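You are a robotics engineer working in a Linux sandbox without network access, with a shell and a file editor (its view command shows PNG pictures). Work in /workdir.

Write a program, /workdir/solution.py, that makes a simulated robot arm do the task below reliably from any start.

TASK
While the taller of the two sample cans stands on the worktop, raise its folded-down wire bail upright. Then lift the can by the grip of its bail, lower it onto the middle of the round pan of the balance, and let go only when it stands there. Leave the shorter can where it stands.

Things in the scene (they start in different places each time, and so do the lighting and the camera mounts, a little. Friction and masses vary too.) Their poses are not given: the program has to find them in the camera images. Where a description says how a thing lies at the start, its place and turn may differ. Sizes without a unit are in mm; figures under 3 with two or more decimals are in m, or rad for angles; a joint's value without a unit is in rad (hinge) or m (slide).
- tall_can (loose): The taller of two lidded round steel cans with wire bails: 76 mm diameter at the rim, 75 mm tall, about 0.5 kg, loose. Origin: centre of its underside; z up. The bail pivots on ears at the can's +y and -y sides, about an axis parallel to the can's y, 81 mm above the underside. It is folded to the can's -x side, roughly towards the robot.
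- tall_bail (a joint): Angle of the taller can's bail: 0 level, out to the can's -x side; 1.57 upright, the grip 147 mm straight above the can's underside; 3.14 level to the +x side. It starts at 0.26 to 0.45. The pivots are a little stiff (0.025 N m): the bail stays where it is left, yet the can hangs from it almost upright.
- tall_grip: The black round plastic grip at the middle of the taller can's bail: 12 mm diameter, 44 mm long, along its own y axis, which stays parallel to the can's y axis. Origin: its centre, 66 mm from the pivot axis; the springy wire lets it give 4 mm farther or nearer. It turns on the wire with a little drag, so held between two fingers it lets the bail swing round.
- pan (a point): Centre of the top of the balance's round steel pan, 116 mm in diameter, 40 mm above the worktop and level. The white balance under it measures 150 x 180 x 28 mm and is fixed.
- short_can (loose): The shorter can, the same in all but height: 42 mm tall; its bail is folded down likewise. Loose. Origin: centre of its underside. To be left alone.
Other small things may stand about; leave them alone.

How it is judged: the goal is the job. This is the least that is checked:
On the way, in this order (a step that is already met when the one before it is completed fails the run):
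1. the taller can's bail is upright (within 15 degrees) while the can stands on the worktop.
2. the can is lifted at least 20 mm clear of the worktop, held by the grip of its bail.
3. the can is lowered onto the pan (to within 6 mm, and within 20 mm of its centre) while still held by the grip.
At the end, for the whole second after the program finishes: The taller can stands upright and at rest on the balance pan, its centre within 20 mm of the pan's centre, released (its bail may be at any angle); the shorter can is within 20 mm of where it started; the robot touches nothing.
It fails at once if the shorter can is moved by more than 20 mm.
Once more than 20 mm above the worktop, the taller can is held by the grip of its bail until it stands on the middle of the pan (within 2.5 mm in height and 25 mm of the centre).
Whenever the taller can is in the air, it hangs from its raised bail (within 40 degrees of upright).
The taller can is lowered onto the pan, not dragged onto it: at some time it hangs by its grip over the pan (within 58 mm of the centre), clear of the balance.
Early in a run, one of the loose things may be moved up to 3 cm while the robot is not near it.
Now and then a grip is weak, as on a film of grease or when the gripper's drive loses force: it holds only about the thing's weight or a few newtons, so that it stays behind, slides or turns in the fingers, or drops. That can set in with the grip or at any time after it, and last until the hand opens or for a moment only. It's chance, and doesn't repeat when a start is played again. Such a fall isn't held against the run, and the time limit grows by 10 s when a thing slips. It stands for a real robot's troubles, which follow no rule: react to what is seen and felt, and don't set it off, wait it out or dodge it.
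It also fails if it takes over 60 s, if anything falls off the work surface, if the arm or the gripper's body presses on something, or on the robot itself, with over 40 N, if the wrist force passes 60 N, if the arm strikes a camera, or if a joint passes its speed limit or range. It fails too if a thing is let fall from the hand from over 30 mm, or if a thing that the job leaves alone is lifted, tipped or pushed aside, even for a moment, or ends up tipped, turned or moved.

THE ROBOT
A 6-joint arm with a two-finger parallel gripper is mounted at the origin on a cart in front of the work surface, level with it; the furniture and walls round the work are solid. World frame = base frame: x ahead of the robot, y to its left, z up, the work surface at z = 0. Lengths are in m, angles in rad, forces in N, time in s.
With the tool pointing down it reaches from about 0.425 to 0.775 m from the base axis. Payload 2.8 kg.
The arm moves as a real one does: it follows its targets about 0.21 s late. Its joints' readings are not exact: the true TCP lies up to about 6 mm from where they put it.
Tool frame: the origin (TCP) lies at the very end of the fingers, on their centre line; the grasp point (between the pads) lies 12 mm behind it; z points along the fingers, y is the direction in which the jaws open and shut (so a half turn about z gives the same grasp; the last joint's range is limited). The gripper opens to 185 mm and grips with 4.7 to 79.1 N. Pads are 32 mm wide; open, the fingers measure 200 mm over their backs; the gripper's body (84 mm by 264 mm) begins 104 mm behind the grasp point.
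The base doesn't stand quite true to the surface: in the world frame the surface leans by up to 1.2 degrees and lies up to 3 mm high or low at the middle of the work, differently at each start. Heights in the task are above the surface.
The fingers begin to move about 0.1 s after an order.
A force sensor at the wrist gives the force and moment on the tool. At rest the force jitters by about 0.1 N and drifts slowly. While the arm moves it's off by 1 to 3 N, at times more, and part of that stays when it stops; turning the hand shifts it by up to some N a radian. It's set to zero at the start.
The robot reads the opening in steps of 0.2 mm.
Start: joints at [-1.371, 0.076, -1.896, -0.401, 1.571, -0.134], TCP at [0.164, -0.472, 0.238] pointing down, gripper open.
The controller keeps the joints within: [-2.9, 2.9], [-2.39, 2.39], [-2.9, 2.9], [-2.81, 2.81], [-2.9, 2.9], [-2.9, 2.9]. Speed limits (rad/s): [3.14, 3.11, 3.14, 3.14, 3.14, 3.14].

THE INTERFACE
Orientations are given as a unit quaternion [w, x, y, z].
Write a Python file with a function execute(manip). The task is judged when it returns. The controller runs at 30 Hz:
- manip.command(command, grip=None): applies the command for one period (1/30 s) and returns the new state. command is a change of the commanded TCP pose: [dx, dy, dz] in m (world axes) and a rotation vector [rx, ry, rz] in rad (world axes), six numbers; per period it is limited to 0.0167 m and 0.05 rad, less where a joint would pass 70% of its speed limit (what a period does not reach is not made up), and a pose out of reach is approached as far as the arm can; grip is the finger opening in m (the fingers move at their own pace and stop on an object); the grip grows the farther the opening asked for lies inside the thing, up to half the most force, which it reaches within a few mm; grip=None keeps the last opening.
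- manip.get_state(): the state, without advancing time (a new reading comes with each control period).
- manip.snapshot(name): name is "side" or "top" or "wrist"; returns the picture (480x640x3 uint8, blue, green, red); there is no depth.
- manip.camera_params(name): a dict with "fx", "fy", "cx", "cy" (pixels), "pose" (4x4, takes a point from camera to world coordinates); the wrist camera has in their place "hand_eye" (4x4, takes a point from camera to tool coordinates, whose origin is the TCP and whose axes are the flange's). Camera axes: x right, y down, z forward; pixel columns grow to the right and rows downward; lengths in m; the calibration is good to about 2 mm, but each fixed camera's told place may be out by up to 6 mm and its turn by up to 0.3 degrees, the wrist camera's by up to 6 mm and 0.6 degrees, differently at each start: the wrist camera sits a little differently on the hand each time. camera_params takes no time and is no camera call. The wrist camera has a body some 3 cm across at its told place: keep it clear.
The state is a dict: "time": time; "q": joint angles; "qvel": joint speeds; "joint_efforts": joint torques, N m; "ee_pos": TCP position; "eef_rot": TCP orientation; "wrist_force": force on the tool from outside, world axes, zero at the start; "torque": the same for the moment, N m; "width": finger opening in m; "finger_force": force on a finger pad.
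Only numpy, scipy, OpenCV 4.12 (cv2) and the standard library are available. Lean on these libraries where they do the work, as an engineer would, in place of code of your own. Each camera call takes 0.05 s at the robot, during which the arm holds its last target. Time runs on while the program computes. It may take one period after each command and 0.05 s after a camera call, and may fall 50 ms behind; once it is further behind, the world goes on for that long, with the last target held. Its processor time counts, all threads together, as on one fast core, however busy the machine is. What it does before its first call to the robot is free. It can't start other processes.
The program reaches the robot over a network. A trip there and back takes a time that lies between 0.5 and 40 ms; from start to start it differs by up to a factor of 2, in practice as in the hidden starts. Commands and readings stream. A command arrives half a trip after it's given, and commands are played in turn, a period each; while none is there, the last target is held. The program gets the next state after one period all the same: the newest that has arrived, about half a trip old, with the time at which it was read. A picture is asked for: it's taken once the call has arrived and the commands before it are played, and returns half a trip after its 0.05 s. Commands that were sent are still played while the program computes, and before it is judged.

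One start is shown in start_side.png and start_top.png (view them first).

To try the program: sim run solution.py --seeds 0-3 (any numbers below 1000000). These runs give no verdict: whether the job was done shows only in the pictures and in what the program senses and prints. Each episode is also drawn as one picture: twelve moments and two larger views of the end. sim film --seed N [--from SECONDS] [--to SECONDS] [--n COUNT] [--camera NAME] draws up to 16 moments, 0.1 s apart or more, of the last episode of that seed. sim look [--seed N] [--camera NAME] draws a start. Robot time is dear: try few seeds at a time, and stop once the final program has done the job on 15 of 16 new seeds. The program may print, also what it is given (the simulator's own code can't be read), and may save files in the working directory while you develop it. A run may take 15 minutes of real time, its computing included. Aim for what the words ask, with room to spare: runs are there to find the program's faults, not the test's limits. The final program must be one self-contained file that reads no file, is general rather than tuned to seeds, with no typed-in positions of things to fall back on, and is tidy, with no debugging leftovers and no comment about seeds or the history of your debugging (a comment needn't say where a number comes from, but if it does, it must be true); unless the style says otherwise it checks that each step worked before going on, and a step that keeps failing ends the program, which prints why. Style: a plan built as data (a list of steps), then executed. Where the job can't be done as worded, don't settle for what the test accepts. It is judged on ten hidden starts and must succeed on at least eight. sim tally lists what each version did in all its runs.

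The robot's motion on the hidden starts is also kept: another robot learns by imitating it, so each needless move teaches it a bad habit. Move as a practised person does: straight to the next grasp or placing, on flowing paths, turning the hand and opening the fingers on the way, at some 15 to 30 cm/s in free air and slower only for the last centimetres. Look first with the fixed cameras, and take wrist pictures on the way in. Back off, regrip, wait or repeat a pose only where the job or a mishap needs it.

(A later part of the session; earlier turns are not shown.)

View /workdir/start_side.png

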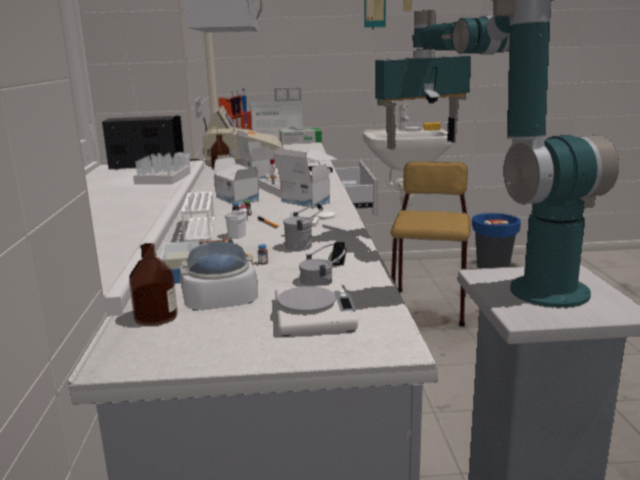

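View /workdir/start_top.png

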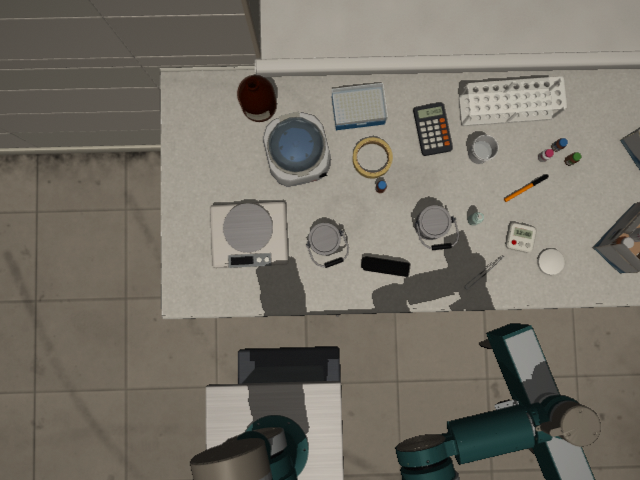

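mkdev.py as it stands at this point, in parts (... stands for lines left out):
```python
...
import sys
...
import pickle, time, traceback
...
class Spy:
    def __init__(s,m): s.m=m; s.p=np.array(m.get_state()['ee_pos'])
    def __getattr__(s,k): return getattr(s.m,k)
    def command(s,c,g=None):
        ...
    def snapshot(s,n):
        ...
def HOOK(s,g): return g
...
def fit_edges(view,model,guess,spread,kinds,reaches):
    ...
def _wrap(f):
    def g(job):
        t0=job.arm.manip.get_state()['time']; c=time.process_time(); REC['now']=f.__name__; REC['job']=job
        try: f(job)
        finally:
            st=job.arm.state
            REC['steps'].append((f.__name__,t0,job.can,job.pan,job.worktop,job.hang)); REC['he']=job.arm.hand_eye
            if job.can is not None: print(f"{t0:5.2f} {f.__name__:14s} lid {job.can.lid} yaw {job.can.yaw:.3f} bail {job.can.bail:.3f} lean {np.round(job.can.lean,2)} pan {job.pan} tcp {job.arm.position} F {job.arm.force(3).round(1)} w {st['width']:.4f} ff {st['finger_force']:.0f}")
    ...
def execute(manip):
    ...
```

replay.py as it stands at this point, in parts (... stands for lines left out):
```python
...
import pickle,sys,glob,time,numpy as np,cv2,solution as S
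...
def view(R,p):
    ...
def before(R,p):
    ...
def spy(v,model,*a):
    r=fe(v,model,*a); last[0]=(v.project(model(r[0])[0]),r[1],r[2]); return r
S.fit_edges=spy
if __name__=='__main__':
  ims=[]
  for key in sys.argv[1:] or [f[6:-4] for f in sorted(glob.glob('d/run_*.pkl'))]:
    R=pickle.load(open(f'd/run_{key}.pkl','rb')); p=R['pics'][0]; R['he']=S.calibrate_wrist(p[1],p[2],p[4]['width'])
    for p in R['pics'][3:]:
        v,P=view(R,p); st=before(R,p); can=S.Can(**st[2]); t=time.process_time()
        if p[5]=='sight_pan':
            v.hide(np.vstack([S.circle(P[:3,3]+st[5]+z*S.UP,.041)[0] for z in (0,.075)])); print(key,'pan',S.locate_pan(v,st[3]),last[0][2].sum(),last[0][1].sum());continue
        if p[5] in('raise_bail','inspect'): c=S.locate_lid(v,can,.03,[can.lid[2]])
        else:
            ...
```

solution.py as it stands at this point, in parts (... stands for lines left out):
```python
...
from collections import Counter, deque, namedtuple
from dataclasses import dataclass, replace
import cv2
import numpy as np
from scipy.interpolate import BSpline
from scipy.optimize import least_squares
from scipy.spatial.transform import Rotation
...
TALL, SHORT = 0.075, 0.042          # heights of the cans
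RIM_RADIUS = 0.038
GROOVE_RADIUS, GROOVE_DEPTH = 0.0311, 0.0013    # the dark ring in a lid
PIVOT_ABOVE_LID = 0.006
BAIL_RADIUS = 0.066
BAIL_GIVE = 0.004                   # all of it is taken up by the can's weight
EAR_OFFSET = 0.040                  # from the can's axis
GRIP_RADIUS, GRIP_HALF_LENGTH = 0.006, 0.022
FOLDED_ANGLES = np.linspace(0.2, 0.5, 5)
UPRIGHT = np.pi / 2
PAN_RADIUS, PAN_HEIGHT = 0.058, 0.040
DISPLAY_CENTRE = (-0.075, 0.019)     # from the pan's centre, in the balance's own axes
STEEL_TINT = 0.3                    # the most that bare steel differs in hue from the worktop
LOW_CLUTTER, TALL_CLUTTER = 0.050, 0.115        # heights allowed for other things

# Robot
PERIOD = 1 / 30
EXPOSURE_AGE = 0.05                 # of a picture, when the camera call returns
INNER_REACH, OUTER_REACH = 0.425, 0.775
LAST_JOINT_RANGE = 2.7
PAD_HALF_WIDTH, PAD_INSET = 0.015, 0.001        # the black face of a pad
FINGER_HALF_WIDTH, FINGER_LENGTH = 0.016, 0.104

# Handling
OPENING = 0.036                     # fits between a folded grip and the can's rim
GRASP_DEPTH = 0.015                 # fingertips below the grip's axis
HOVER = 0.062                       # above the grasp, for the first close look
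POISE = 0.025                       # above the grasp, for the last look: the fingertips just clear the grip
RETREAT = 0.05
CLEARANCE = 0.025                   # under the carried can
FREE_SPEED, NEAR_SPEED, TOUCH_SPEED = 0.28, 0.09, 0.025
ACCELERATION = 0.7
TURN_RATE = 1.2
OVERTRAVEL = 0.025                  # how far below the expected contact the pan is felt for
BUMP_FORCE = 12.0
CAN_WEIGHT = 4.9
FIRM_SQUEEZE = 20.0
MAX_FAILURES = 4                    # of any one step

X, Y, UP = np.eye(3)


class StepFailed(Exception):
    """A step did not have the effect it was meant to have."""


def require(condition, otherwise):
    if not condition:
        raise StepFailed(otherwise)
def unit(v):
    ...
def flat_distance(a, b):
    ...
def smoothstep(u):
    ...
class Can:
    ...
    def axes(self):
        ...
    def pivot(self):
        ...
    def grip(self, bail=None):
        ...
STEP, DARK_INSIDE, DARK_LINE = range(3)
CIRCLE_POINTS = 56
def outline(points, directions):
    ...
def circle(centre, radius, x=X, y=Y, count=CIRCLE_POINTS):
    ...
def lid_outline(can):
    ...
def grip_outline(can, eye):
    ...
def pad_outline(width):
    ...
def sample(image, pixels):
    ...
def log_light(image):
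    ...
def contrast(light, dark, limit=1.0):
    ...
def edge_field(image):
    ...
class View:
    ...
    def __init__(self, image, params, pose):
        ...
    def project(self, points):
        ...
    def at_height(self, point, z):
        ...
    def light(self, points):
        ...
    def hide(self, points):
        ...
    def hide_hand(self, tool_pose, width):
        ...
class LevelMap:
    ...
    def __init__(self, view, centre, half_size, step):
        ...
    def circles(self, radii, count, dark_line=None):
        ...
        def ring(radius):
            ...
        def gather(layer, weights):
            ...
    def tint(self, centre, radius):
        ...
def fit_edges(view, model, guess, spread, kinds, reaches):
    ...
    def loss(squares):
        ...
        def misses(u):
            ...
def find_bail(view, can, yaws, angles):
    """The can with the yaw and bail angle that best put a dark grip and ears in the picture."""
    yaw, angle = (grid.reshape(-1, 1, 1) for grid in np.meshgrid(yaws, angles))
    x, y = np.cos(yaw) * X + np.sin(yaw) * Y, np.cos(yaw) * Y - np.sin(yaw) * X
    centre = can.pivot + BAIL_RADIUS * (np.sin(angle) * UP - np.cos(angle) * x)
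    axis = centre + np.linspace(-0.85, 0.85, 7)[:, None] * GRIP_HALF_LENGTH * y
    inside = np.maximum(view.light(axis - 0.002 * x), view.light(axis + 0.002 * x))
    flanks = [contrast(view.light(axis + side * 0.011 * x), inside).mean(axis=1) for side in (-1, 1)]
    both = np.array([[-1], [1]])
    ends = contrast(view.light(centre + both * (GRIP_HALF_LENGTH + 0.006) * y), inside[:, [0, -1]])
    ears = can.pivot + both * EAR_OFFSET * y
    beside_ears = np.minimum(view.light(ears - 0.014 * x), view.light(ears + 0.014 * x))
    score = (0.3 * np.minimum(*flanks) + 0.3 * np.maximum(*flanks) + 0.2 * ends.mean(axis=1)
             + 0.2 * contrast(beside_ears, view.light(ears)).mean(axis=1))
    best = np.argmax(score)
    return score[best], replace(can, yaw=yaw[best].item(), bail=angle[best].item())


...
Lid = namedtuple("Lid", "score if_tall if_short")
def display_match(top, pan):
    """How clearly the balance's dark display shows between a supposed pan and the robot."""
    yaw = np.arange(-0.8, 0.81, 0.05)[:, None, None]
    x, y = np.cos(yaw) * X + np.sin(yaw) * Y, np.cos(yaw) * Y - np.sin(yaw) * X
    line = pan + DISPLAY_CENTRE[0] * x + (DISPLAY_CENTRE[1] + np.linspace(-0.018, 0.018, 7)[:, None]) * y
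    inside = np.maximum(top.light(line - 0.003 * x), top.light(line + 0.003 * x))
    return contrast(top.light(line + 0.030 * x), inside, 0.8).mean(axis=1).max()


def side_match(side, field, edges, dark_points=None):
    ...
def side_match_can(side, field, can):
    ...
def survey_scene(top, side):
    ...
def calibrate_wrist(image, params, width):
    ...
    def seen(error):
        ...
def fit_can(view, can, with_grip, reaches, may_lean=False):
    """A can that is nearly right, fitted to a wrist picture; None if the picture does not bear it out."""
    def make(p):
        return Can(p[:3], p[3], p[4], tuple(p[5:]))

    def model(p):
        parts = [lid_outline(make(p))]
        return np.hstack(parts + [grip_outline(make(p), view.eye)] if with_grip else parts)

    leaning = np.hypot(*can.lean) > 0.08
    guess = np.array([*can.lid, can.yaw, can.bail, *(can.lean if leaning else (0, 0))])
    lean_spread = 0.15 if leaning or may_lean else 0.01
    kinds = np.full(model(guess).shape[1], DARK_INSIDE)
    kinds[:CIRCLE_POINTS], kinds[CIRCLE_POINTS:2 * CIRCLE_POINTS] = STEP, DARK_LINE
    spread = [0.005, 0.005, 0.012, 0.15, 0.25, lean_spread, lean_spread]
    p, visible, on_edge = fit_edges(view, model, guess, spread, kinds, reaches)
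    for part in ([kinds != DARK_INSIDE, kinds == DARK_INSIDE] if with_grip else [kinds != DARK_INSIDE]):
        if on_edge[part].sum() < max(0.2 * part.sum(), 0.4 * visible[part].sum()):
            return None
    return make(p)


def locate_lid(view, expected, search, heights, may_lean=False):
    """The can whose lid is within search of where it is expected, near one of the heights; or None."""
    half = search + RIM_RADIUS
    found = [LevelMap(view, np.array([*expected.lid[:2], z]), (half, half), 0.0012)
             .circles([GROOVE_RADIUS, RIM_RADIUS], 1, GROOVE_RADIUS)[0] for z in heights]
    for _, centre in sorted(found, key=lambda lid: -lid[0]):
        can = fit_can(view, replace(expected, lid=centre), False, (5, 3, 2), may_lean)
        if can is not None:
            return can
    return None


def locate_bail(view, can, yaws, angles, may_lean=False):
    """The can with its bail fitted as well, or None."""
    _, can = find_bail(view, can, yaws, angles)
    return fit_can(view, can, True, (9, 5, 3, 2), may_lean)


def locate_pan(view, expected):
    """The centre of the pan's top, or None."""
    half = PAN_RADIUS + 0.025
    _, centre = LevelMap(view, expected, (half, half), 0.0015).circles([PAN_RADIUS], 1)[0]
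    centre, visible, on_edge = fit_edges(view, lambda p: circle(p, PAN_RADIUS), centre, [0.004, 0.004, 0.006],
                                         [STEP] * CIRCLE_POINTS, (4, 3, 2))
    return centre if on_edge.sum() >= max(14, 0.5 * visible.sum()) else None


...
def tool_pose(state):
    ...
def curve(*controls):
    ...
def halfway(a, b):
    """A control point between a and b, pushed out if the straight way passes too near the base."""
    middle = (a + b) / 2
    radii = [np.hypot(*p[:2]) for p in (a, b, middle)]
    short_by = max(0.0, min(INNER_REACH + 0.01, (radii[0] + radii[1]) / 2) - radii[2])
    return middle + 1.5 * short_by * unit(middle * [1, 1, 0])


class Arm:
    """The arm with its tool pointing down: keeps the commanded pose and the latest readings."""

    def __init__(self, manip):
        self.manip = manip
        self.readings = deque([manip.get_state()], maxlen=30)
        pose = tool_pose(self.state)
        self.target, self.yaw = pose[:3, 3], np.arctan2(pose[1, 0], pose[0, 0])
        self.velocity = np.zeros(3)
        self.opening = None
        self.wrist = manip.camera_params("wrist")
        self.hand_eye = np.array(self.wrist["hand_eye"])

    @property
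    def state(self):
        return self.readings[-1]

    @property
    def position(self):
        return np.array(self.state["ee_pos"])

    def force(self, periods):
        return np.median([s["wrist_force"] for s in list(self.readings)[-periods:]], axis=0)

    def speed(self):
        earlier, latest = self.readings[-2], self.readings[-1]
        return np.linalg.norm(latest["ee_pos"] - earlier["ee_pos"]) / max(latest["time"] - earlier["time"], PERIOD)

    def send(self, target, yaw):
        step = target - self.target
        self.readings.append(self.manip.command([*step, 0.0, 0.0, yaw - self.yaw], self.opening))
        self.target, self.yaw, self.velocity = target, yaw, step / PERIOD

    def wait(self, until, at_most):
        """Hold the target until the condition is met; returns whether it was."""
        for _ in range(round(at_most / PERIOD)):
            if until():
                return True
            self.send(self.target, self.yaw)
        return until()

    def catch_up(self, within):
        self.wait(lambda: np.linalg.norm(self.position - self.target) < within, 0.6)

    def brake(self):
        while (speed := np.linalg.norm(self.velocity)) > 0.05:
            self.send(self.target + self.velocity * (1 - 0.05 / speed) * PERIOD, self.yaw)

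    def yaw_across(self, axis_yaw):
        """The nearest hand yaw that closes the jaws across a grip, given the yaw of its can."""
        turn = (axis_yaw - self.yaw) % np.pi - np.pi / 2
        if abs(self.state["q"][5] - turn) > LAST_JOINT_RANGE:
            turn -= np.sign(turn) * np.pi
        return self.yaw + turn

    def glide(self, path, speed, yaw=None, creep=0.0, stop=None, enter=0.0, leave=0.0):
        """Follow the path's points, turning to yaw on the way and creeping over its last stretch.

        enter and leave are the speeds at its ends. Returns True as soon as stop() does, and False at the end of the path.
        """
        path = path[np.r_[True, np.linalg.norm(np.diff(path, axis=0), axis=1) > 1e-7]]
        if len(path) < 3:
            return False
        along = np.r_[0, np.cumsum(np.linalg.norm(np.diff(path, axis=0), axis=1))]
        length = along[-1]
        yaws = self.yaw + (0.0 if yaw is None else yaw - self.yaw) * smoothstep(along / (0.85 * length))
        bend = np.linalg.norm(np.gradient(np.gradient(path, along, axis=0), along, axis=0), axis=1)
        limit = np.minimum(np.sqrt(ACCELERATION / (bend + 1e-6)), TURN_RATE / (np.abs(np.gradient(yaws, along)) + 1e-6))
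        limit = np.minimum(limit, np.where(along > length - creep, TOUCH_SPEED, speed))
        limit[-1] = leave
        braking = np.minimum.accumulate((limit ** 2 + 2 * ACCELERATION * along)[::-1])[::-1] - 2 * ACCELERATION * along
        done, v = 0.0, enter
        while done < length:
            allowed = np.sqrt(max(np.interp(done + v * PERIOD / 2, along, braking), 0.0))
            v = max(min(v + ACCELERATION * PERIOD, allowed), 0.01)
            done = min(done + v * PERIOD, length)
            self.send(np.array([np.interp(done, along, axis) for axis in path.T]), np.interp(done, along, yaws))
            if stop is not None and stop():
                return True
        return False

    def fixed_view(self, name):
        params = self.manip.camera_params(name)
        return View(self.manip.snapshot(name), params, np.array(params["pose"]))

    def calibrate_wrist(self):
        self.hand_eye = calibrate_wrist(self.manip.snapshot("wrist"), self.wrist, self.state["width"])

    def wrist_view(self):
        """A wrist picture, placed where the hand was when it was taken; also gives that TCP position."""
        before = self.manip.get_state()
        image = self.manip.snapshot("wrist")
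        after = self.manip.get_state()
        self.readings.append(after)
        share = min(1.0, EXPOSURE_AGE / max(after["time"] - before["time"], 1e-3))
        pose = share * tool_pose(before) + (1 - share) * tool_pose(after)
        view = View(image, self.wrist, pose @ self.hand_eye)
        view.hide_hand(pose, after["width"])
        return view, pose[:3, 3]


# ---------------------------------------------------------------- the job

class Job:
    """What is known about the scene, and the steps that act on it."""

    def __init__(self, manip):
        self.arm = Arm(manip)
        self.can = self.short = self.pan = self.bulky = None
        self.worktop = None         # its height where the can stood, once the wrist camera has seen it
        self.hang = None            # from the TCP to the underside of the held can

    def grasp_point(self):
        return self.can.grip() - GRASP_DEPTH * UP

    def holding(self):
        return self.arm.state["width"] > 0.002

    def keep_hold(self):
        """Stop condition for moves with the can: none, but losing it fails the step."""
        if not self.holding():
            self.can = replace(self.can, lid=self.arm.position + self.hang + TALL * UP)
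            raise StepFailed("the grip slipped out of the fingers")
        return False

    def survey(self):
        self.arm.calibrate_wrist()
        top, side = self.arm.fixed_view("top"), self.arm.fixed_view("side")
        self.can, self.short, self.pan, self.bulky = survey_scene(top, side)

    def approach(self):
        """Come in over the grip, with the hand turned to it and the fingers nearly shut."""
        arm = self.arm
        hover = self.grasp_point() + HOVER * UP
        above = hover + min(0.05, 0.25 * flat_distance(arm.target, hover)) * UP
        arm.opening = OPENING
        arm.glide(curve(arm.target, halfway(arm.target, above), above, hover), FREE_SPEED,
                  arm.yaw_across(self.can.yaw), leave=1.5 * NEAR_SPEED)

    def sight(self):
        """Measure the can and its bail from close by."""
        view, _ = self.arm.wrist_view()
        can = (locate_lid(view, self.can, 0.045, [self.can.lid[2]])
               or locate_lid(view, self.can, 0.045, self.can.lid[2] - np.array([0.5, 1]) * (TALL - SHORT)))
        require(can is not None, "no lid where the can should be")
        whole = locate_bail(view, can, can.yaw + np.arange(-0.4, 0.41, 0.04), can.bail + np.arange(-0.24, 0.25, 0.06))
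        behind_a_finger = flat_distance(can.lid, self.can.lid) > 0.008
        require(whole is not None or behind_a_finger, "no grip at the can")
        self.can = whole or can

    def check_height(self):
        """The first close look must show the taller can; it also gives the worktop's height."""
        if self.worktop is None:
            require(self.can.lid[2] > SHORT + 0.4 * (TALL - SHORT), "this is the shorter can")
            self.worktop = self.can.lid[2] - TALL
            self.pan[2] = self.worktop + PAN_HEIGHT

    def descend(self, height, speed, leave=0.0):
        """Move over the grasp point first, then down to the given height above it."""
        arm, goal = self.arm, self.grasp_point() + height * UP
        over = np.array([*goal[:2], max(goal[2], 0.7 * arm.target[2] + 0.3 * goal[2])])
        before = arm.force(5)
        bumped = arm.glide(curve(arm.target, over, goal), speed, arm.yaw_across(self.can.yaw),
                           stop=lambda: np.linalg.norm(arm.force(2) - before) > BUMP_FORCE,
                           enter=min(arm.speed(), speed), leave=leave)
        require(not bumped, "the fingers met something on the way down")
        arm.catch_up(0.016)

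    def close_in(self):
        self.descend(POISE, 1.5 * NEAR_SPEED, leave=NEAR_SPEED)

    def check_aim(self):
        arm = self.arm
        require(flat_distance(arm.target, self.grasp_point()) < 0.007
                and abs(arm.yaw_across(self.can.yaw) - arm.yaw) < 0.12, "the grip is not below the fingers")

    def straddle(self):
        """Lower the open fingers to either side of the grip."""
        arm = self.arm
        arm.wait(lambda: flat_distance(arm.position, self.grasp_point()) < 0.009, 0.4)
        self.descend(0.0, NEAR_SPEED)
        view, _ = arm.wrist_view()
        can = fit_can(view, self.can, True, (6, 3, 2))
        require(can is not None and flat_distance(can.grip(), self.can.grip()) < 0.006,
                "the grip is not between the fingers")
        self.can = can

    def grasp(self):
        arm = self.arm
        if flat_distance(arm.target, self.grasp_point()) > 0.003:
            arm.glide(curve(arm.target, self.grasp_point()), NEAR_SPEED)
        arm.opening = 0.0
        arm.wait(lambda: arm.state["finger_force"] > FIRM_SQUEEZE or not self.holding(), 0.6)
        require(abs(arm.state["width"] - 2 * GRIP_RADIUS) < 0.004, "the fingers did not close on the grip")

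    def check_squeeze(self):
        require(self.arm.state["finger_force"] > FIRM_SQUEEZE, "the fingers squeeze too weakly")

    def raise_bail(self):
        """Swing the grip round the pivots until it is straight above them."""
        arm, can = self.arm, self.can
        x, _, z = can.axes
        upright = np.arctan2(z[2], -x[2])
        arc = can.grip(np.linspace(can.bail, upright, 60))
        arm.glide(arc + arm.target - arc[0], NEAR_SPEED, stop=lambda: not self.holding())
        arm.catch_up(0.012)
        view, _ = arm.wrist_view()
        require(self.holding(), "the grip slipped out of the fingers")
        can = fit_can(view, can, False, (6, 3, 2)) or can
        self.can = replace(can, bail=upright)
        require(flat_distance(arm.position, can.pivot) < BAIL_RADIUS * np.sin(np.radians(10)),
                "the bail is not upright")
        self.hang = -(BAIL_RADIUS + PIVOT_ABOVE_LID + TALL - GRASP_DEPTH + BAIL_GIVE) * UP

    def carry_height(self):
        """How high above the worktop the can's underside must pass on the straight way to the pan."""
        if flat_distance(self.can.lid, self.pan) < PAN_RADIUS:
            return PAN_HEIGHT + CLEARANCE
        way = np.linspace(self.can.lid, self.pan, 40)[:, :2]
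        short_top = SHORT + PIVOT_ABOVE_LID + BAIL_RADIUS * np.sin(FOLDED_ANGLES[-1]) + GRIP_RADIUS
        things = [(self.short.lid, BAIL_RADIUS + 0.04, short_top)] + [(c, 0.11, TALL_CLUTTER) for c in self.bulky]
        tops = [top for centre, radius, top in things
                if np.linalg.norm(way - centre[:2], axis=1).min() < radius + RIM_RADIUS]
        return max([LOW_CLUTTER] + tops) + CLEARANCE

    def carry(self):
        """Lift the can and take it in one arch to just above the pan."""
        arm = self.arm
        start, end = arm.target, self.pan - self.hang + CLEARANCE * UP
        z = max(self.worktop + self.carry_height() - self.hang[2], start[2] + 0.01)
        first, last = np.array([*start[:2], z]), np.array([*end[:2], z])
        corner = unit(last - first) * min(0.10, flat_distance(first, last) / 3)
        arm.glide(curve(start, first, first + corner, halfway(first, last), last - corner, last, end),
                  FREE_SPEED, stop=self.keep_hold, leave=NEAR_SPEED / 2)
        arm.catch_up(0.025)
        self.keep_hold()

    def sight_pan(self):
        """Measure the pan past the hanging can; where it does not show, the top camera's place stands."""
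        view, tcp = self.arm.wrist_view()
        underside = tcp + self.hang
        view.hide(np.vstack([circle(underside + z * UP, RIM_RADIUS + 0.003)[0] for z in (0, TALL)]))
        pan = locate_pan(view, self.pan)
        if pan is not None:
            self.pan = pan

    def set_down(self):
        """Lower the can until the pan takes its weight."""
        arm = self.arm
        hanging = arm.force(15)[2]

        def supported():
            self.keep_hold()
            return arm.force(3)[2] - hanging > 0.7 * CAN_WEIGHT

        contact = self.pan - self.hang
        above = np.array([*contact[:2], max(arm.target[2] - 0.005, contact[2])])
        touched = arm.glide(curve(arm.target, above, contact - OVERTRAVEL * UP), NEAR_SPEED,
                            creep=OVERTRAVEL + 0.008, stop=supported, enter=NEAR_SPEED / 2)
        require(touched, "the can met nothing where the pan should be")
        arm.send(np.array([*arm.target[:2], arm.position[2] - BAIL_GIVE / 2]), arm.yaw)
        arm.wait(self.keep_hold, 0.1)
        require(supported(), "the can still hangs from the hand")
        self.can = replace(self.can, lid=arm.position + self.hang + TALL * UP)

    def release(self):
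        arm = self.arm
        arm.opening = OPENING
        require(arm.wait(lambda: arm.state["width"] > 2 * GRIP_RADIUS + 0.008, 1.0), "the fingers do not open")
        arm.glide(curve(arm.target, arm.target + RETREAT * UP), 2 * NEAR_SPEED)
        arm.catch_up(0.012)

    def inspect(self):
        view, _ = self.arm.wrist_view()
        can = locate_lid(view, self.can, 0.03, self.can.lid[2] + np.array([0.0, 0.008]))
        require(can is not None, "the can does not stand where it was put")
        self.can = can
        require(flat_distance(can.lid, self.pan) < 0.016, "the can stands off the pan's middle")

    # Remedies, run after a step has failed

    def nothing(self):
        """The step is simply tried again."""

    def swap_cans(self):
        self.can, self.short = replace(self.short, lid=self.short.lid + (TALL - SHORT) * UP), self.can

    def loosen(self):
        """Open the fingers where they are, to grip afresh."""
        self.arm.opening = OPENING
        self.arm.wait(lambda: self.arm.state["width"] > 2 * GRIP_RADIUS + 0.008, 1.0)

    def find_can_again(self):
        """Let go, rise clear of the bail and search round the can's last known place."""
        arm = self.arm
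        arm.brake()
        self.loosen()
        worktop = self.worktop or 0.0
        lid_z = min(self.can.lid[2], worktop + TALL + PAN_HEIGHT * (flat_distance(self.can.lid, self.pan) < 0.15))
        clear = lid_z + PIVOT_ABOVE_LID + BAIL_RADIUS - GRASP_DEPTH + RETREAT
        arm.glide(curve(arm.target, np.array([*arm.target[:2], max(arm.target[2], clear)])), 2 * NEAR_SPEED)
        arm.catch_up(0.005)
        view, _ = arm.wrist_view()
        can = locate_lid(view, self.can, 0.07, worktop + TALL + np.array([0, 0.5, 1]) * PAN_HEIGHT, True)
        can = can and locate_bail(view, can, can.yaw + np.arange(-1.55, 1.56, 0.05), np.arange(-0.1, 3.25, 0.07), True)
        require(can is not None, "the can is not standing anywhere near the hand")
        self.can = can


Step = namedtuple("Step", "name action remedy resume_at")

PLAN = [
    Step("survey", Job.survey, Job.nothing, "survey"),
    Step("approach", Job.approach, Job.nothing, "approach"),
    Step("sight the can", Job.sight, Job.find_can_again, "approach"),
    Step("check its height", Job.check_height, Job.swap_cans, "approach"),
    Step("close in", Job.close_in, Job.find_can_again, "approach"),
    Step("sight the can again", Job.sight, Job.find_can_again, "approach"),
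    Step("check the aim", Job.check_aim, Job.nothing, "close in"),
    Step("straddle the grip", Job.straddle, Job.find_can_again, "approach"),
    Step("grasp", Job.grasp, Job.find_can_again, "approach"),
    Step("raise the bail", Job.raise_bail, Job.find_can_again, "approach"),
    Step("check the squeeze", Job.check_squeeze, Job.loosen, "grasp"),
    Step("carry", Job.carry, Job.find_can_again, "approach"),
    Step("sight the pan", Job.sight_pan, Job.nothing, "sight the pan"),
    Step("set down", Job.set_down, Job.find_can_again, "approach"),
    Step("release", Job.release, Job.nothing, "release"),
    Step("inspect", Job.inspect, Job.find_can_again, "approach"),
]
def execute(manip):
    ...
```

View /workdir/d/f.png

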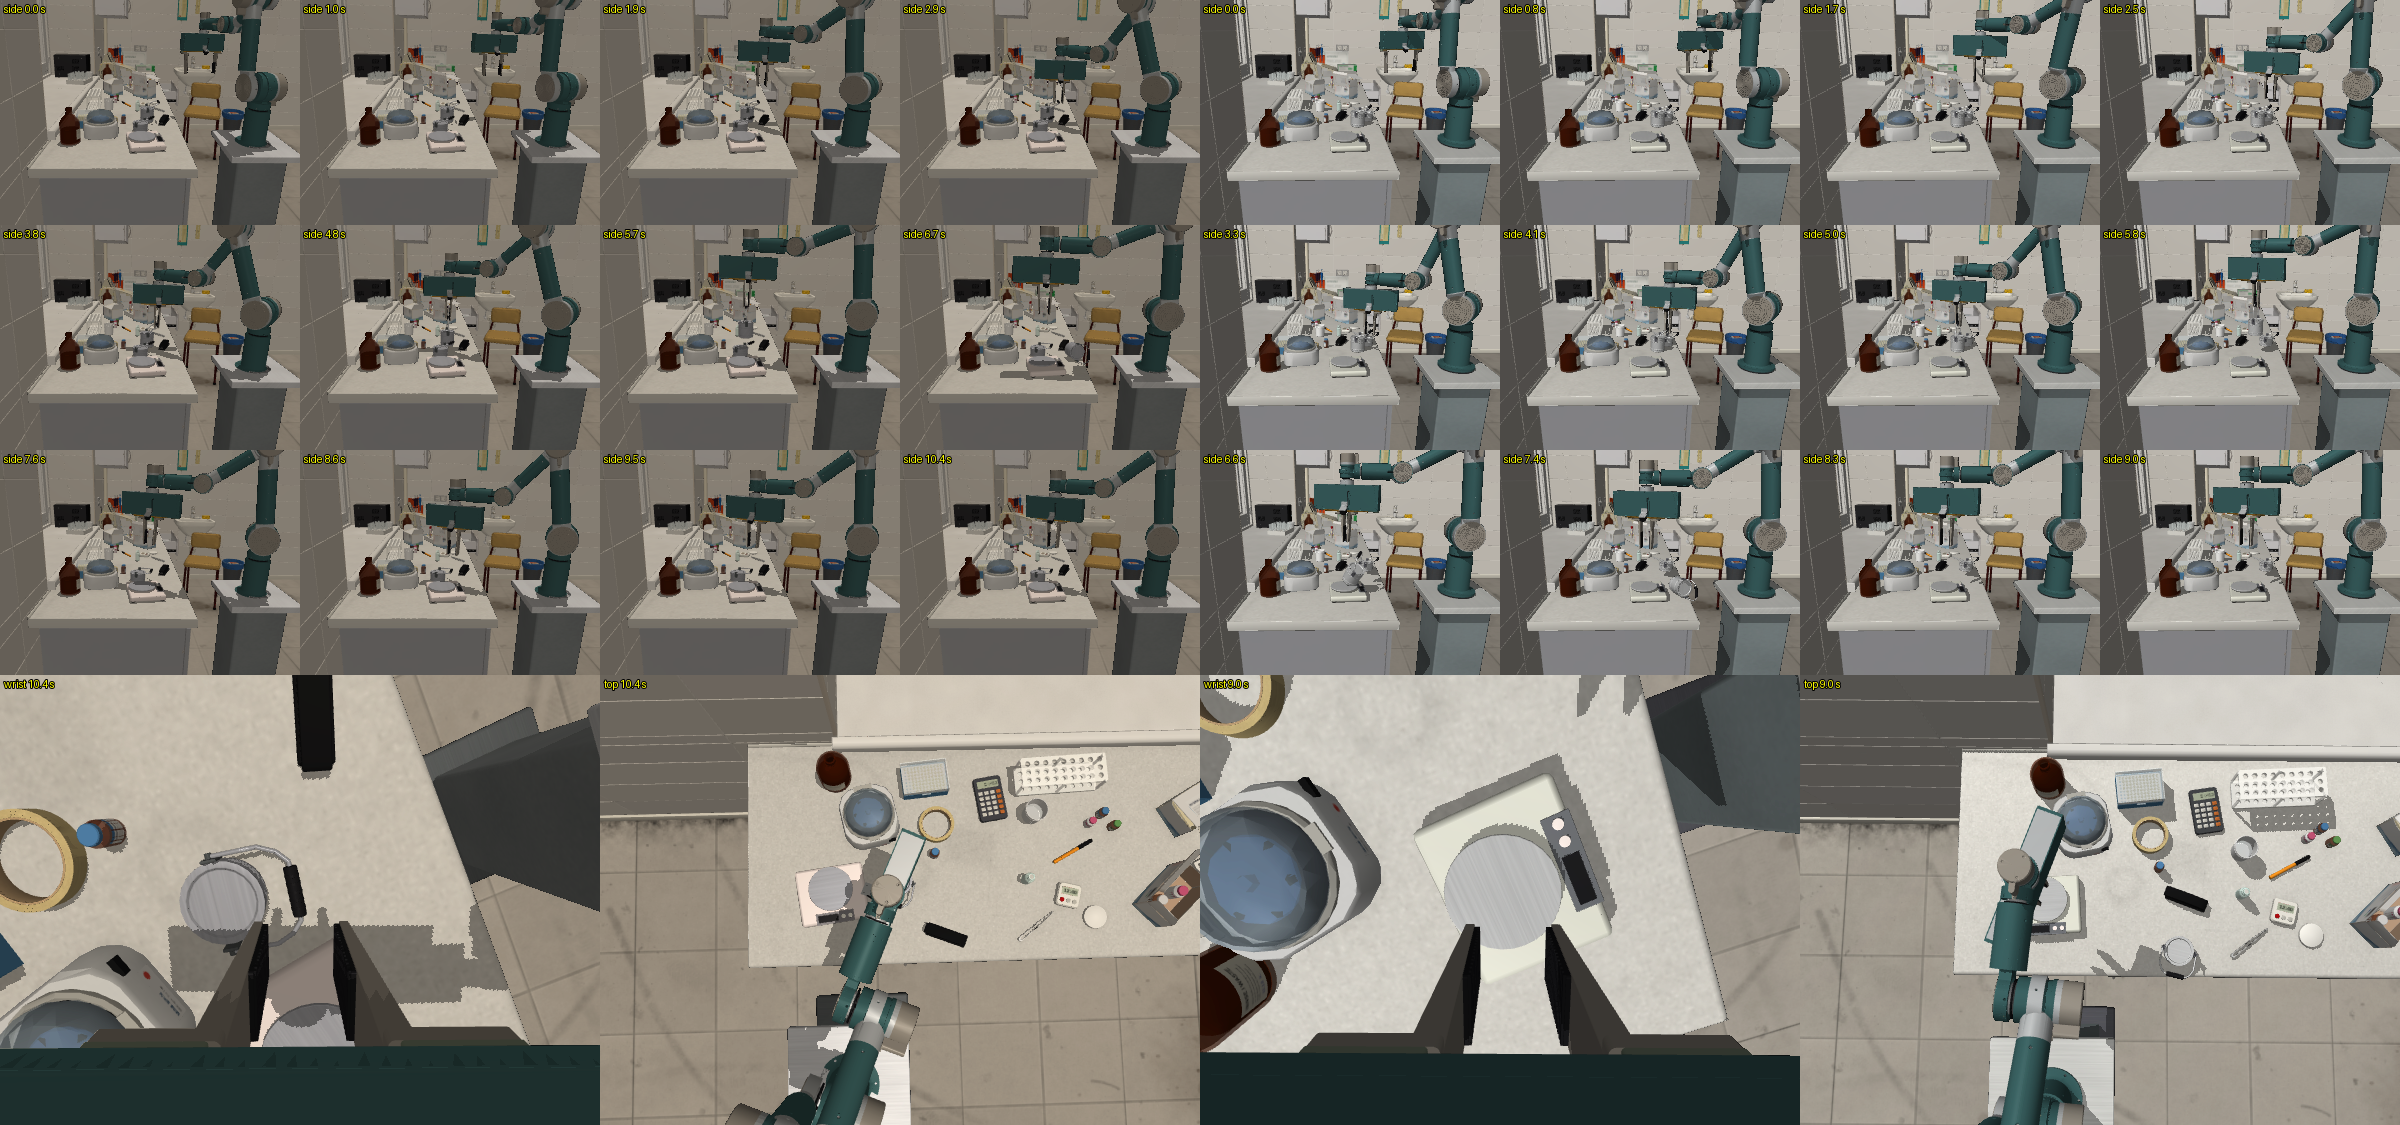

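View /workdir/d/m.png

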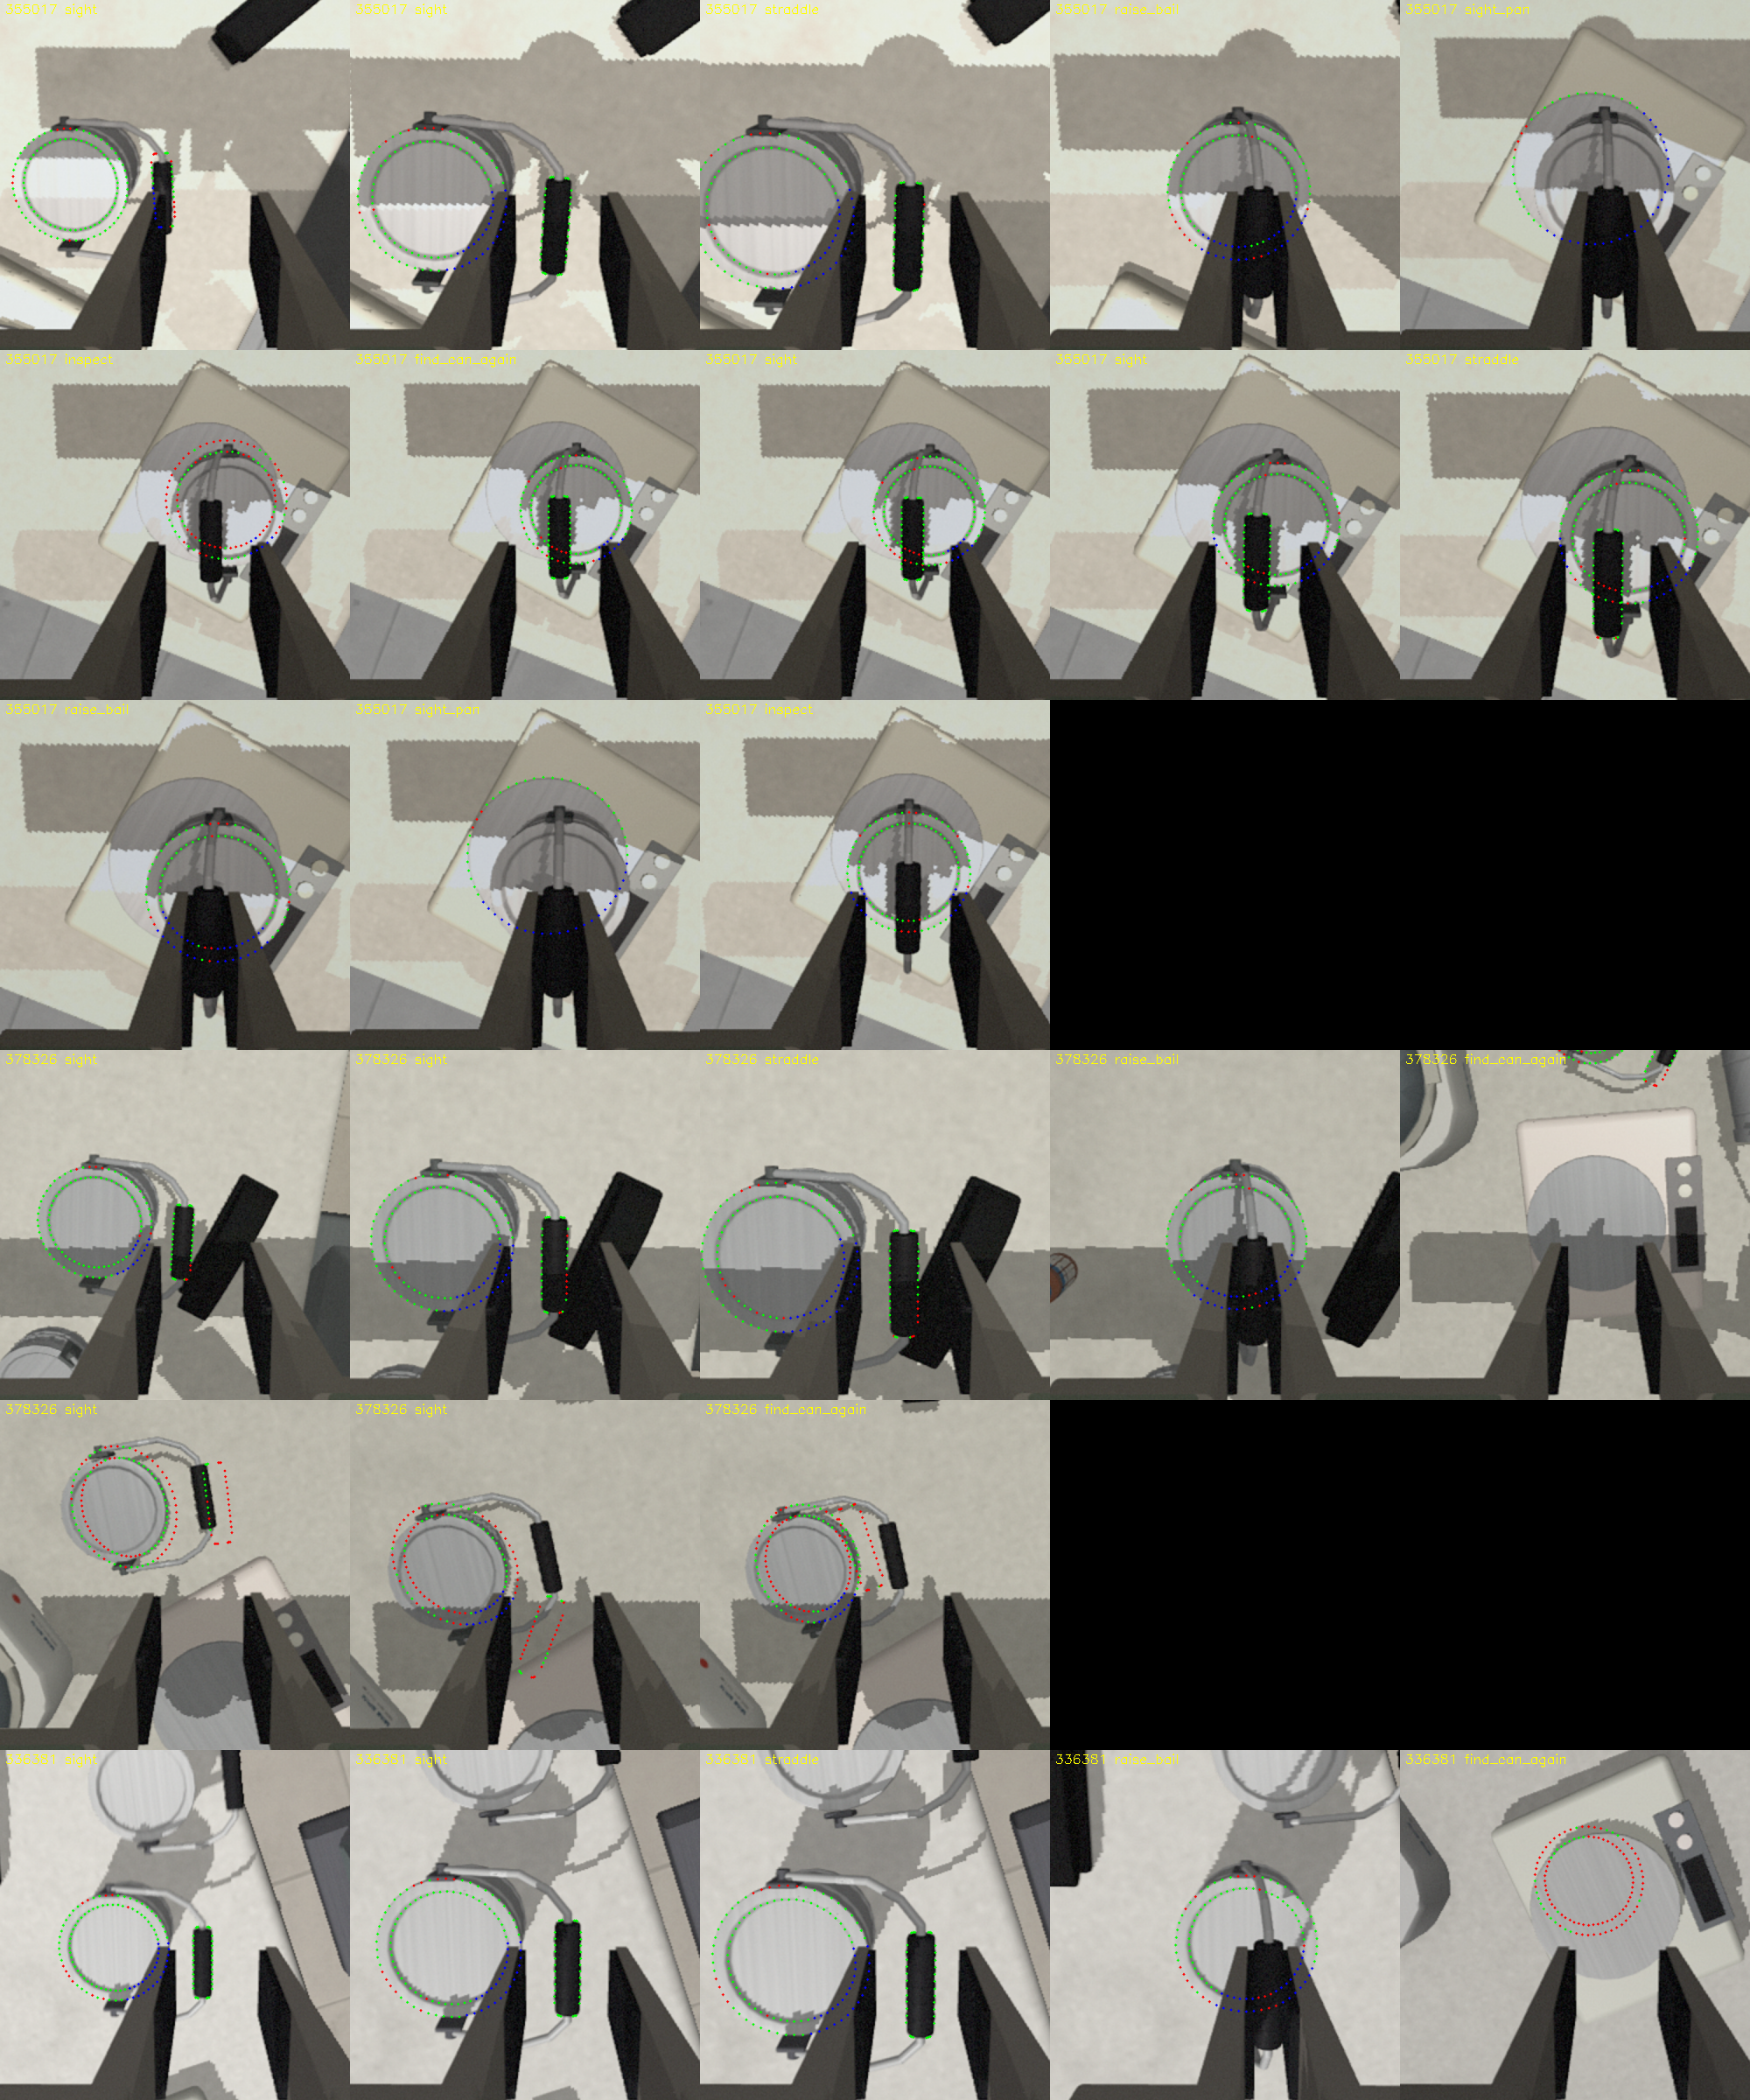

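```bash
cd /workdir; python3 - <<'E'
s=open('solution.py').read()
def rep(a,b):
    global s
    assert s.count(a)==1,(a,s.count(a)); s=s.replace(a,b)
rep("EXPOSURE_AGE = 0.05 ","EXPOSURE_AGE = 0.04 ")
rep("max(0.2 * part.sum(), 0.4 * visible[part].sum())","max(0.3 * part.sum(), 0.56 * visible[part].sum())")
a=s.index('def locate_lid');b=s.index('def locate_bail')
s=s[:a]+'''def locate_lid(view, expected, other, search, heights, may_lean=False):
    """The can whose lid is within search of where it is expected, near one of the heights; or None.

    A lid at the place of the other can is passed over.
    """
    half = search + RIM_RADIUS
    found = [(score, centre) for z in heights
             for score, centre in LevelMap(view, np.array([*expected.lid[:2], z]), (half, half), 0.0012)
             .circles([GROOVE_RADIUS, RIM_RADIUS], 2, GROOVE_RADIUS)
             if flat_distance(view.at_height(centre, other.lid[2]), other.lid) > RIM_RADIUS or centre[2] > TALL + 0.02]
    for _, centre in sorted(found, key=lambda lid: -lid[0])[:len(heights)]:
        can = fit_can(view, replace(expected, lid=centre), False, (5, 3, 2), may_lean)
        if can is not None:
            return can
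    return None


'''.replace(" or centre[2] > TALL + 0.02","")+s[b:]
rep('''    x, y = np.cos(yaw) * X + np.sin(yaw) * Y, np.cos(yaw) * Y - np.sin(yaw) * X
    centre = can.pivot + BAIL_RADIUS * (np.sin(angle) * UP - np.cos(angle) * x)''','''    x0, y0, z = replace(can, yaw=0.0).axes
    x, y = np.cos(yaw) * x0 + np.sin(yaw) * y0, np.cos(yaw) * y0 - np.sin(yaw) * x0
    centre = can.pivot + BAIL_RADIUS * (np.sin(angle) * z - np.cos(angle) * x)''')
a=s.index('    def sight(self)');b=s.index('    def check_height')
s=s[:a]+'''    def sight(self):
        """Measure the can from close by, and its bail unless a finger hides that."""
        view, _ = self.arm.wrist_view()
        z = self.can.lid[2]
        can = (locate_lid(view, self.can, self.short, 0.045, [z])
               or locate_lid(view, self.can, self.short, 0.06, z + np.array([0.008, -0.012, SHORT - TALL])))
        require(can is not None, "no lid where the can should be")
        self.can = relocate_bail(view, can) or can

'''+s[b:]
rep('''def locate_pan(''','''def relocate_bail(view, can):
    """As locate_bail, for a bail that lies roughly as the can has it."""
    return locate_bail(view, can, can.yaw + np.arange(-0.4, 0.41, 0.04), can.bail + np.arange(-0.24, 0.25, 0.06))


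def locate_pan(''')
rep('''        can = fit_can(view, self.can, True, (6, 3, 2))
        require(can is not None and flat_distance(can.grip(), self.can.grip()) < 0.006,
''','''        can = fit_can(view, self.can, True, (6, 3, 2)) or relocate_bail(view, self.can)
        require(can is not None and flat_distance(can.grip(), arm.target) < 0.008,
''')
rep("if flat_distance(arm.target, self.grasp_point()) > 0.003:\n            arm.glide(curve(arm.target, self.grasp_point()), NEAR_SPEED)\n","if np.linalg.norm(arm.target - self.grasp_point()) > 0.004:\n            arm.glide(curve(arm.target, self.grasp_point()), NEAR_SPEED)\n            arm.catch_up(0.004)\n")
rep('''        require(abs(arm.state["width"] - 2 * GRIP_RADIUS) < 0.004, "the fingers did not close on the grip")''','''        require(self.pinching_grip(), "the fingers did not close on the grip")''')
rep('''    def keep_hold(self):''','''    def pinching_grip(self):
        return abs(self.arm.state["width"] - 2 * GRIP_RADIUS) < 0.004

    def keep_hold(self):''')
rep("self.pan - self.hang + CLEARANCE * UP","self.pan - self.hang + PAN_CLEARANCE * UP")
rep("return PAN_HEIGHT + CLEARANCE","return PAN_HEIGHT + PAN_CLEARANCE")
rep("FREE_SPEED, NEAR_SPEED, TOUCH","PAN_CLEARANCE = 0.030               # over the pan, before its height is measured\nFREE_SPEED, NEAR_SPEED, TOUCH")
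a=s.index('    def set_down(self)');b=s.index('    def release')
s=s[:a]+'''    def supported(self):
        """Whether most of the can's weight has left the wrist."""
        self.keep_hold()
        return self.arm.force(3)[2] - self.loaded_force > 0.65 * CAN_WEIGHT

    def set_down(self):
        """Lower the can until the pan takes its weight."""
        arm = self.arm
        contact = self.pan - self.hang
        over = np.array([*contact[:2], arm.target[2] - 0.005])
        if arm.glide(curve(arm.target, over, contact - OVERTRAVEL * UP), NEAR_SPEED,
                     creep=OVERTRAVEL + 0.008, stop=self.supported, enter=TOUCH_SPEED):
            # The lagging arm runs on into the give of the bail; hold it in the middle of that.
            arm.send(np.array([*arm.target[:2], arm.position[2] - BAIL_GIVE / 2]), arm.yaw)
        arm.wait(self.keep_hold, 0.1)
        self.can = replace(self.can, lid=arm.position + self.hang + (TALL + BAIL_GIVE) * UP)
        require(self.pinching_grip(), "the grip slipped out of the fingers")

    def check_standing(self):
        require(self.supported(), "the can still hangs from the hand")

'''+s[b:]
rep('''        arm.catch_up(0.025)
        self.keep_hold()
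''','''        arm.catch_up(0.025)
        self.keep_hold()
        self.loaded_force = arm.force(20)[2]
''')
rep("        self.hang = None            # from the TCP to the underside of the held can\n","        self.loaded_force = None    # upward force on the wrist while the can hangs\n")
s=s.replace("        self.hang = -(BAIL_RADIUS + PIVOT_ABOVE_LID + TALL - GRASP_DEPTH + BAIL_GIVE) * UP\n","").replace("self.hang","HANG")
rep("X, Y, UP = np.eye(3)\n","X, Y, UP = np.eye(3)\n# From the TCP to the underside of the hanging can\nHANG = -(BAIL_RADIUS + BAIL_GIVE + PIVOT_ABOVE_LID + TALL - GRASP_DEPTH) * UP\n")
a=s.index('    def inspect(self)');b=s.index('    # Remedies')
s=s[:a]+'''    def inspect(self):
        view, _ = self.arm.wrist_view()
        can = (locate_lid(view, self.can, self.short, 0.025, [self.can.lid[2]])
               or locate_lid(view, self.can, self.short, 0.025, self.pan[2] + TALL + np.array([-0.007, 0, 0.007])))
        require(can is not None, "the can does not stand where it was put")
        self.can = can
        require(flat_distance(can.lid, self.pan) < 0.016 and abs(can.lid[2] - TALL - self.pan[2]) < 0.015,
                "the can does not stand on the pan's middle")

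'''+s[b:]
rep('''    def swap_cans(self):''','''    def expect_pan_lower(self):
        self.pan[2] = min(self.pan[2], (self.arm.target + HANG)[2])

    def swap_cans(self):''')
a=s.index('    def find_can_again');b=s.index('Step = namedtuple')
s=s[:a]+'''    def find_can_again(self):
        """Open the fingers, rise clear of the bail and search round the can's last known place."""
        arm = self.arm
        arm.opening = OPENING
        arm.brake()
        self.loosen()
        upright = Can(self.can.lid * [1, 1, 0], self.can.yaw)
        near_pan = flat_distance(upright.lid, self.pan) < 0.15
        heights = (self.worktop or 0.0) + TALL + (np.array([0, 0.5, 1]) * PAN_HEIGHT if near_pan else np.zeros(1))
        clear = max(arm.target[2], upright.grip()[2] + min(self.can.lid[2], heights[-1]) - GRASP_DEPTH + RETREAT)
        for viewpoint, search in ((np.array([*arm.target[:2], clear]), 0.06), (upright.lid + (clear + 0.04) * UP, 0.12)):
            arm.glide(curve(arm.target, viewpoint), 2 * NEAR_SPEED)
            arm.catch_up(0.008)
            view, _ = arm.wrist_view()
            for may_lean in (False, True):
                can = locate_lid(view, upright, self.short, search, heights, may_lean)
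                can = can and locate_bail(view, can, can.yaw + np.arange(-1.55, 1.56, 0.05),
                                          np.arange(-0.1, 3.25, 0.07), may_lean)
                if can is not None:
                    self.can = can
                    return
        raise StepFailed("the can is not standing anywhere near the hand")


'''+s[b:]
rep('''    Step("release"''','''    Step("check that it stands", Job.check_standing, Job.expect_pan_lower, "set down"),
    Step("release"''')
open('solution.py','w').write(s)
E
sed -i 's/job.worktop,job.hang/job.worktop,HANG/' mkdev.py
sed -i 's/S.locate_lid(v,can,/S.locate_lid(v,can,S.Can(np.array([9,9,.04])),/g' replay.py
python3 replay.py | sed 's/array//g' | grep -v pan | awk '{print}' | cut -c1-200 | grep -c . ; python3 replay.py | sed 's/array//g' | grep None
python3 - <<'E'
import subprocess,re
o=subprocess.run('python3 replay.py',shell=True,capture_output=True,text=True).stdout
r=[];g=[]
for l in o.splitlines():
    m=re.findall(r"'(\d+)/(\d+)'",l)
    if m and 'None' not in l:
        m=[tuple(map(int,x)) for x in m]; r.append((round((m[0][0]+m[1][0])/(m[0][1]+m[1][1]),2),l.split()[:2]))
        if m[2][1]: g.append((round(m[2][0]/m[2][1],2),l.split()[:2]))
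print(sorted(r)[:10]);print(sorted(g)[:8])
E
```

View /workdir/pics/film_17_0.png

```text
104
336381 find_can_again None ['17/56', '8/56', '0/0'] 0.045
355017 sight          None ['35/51', '32/51', '20/36'] 0.084
355017 sight          None ['32/49', '22/49', '18/36'] 0.089
355017 straddle       None ['25/48', '21/48', '0/0'] 0.046
378326 find_can_again None ['25/56', '22/56', '0/0'] 0.074
378326 sight          None ['37/56', '14/56', '0/0'] 0.078
378326 sight          None ['18/46', '24/46', '0/0'] 0.085
378326 find_can_again None ['24/46', '24/48', '0/0'] 0.045
drop336381 find_can_again None ['17/56', '8/56', '0/0'] 0.044
drop355017 sight          None ['35/51', '32/51', '20/36'] 0.081
drop355017 sight          None ['32/49', '22/49', '18/36'] 0.083
drop355017 straddle       None ['25/48', '21/48', '0/0'] 0.043
drop378326 find_can_again None ['25/56', '22/56', '0/0'] 0.054
drop378326 sight          None ['37/56', '14/56', '0/0'] 0.044
drop378326 sight          None ['18/46', '24/46', '0/0'] 0.046
drop378326 find_can_again None ['24/46', '24/48', '0/0'] 0.043
[(0.72, ['355017', 'find_can_again']), (0.72, ['drop355017', 'find_can_again']), (0.74, ['343065', 'inspect']), (0.77, ['343065', 'sight']), (0.77, ['343065', 'sight']), (0.78, ['343065', 'raise_bail']), (0.78, ['343065', 'straddle']), (0.79, ['336381', 'raise_bail']), (0.79, ['392821', 'inspect']), (0.79, ['drop336381', 'raise_bail'])]
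[(0.59, ['355017', 'sight']), (0.59, ['drop355017', 'sight']), (0.64, ['362998', 'straddle']), (0.75, ['370397', 'straddle']), (0.75, ['drop370397', 'straddle']), (0.78, ['370397', 'sight']), (0.78, ['drop370397', 'sight']), (0.81, ['370397', 'sight'])]
```

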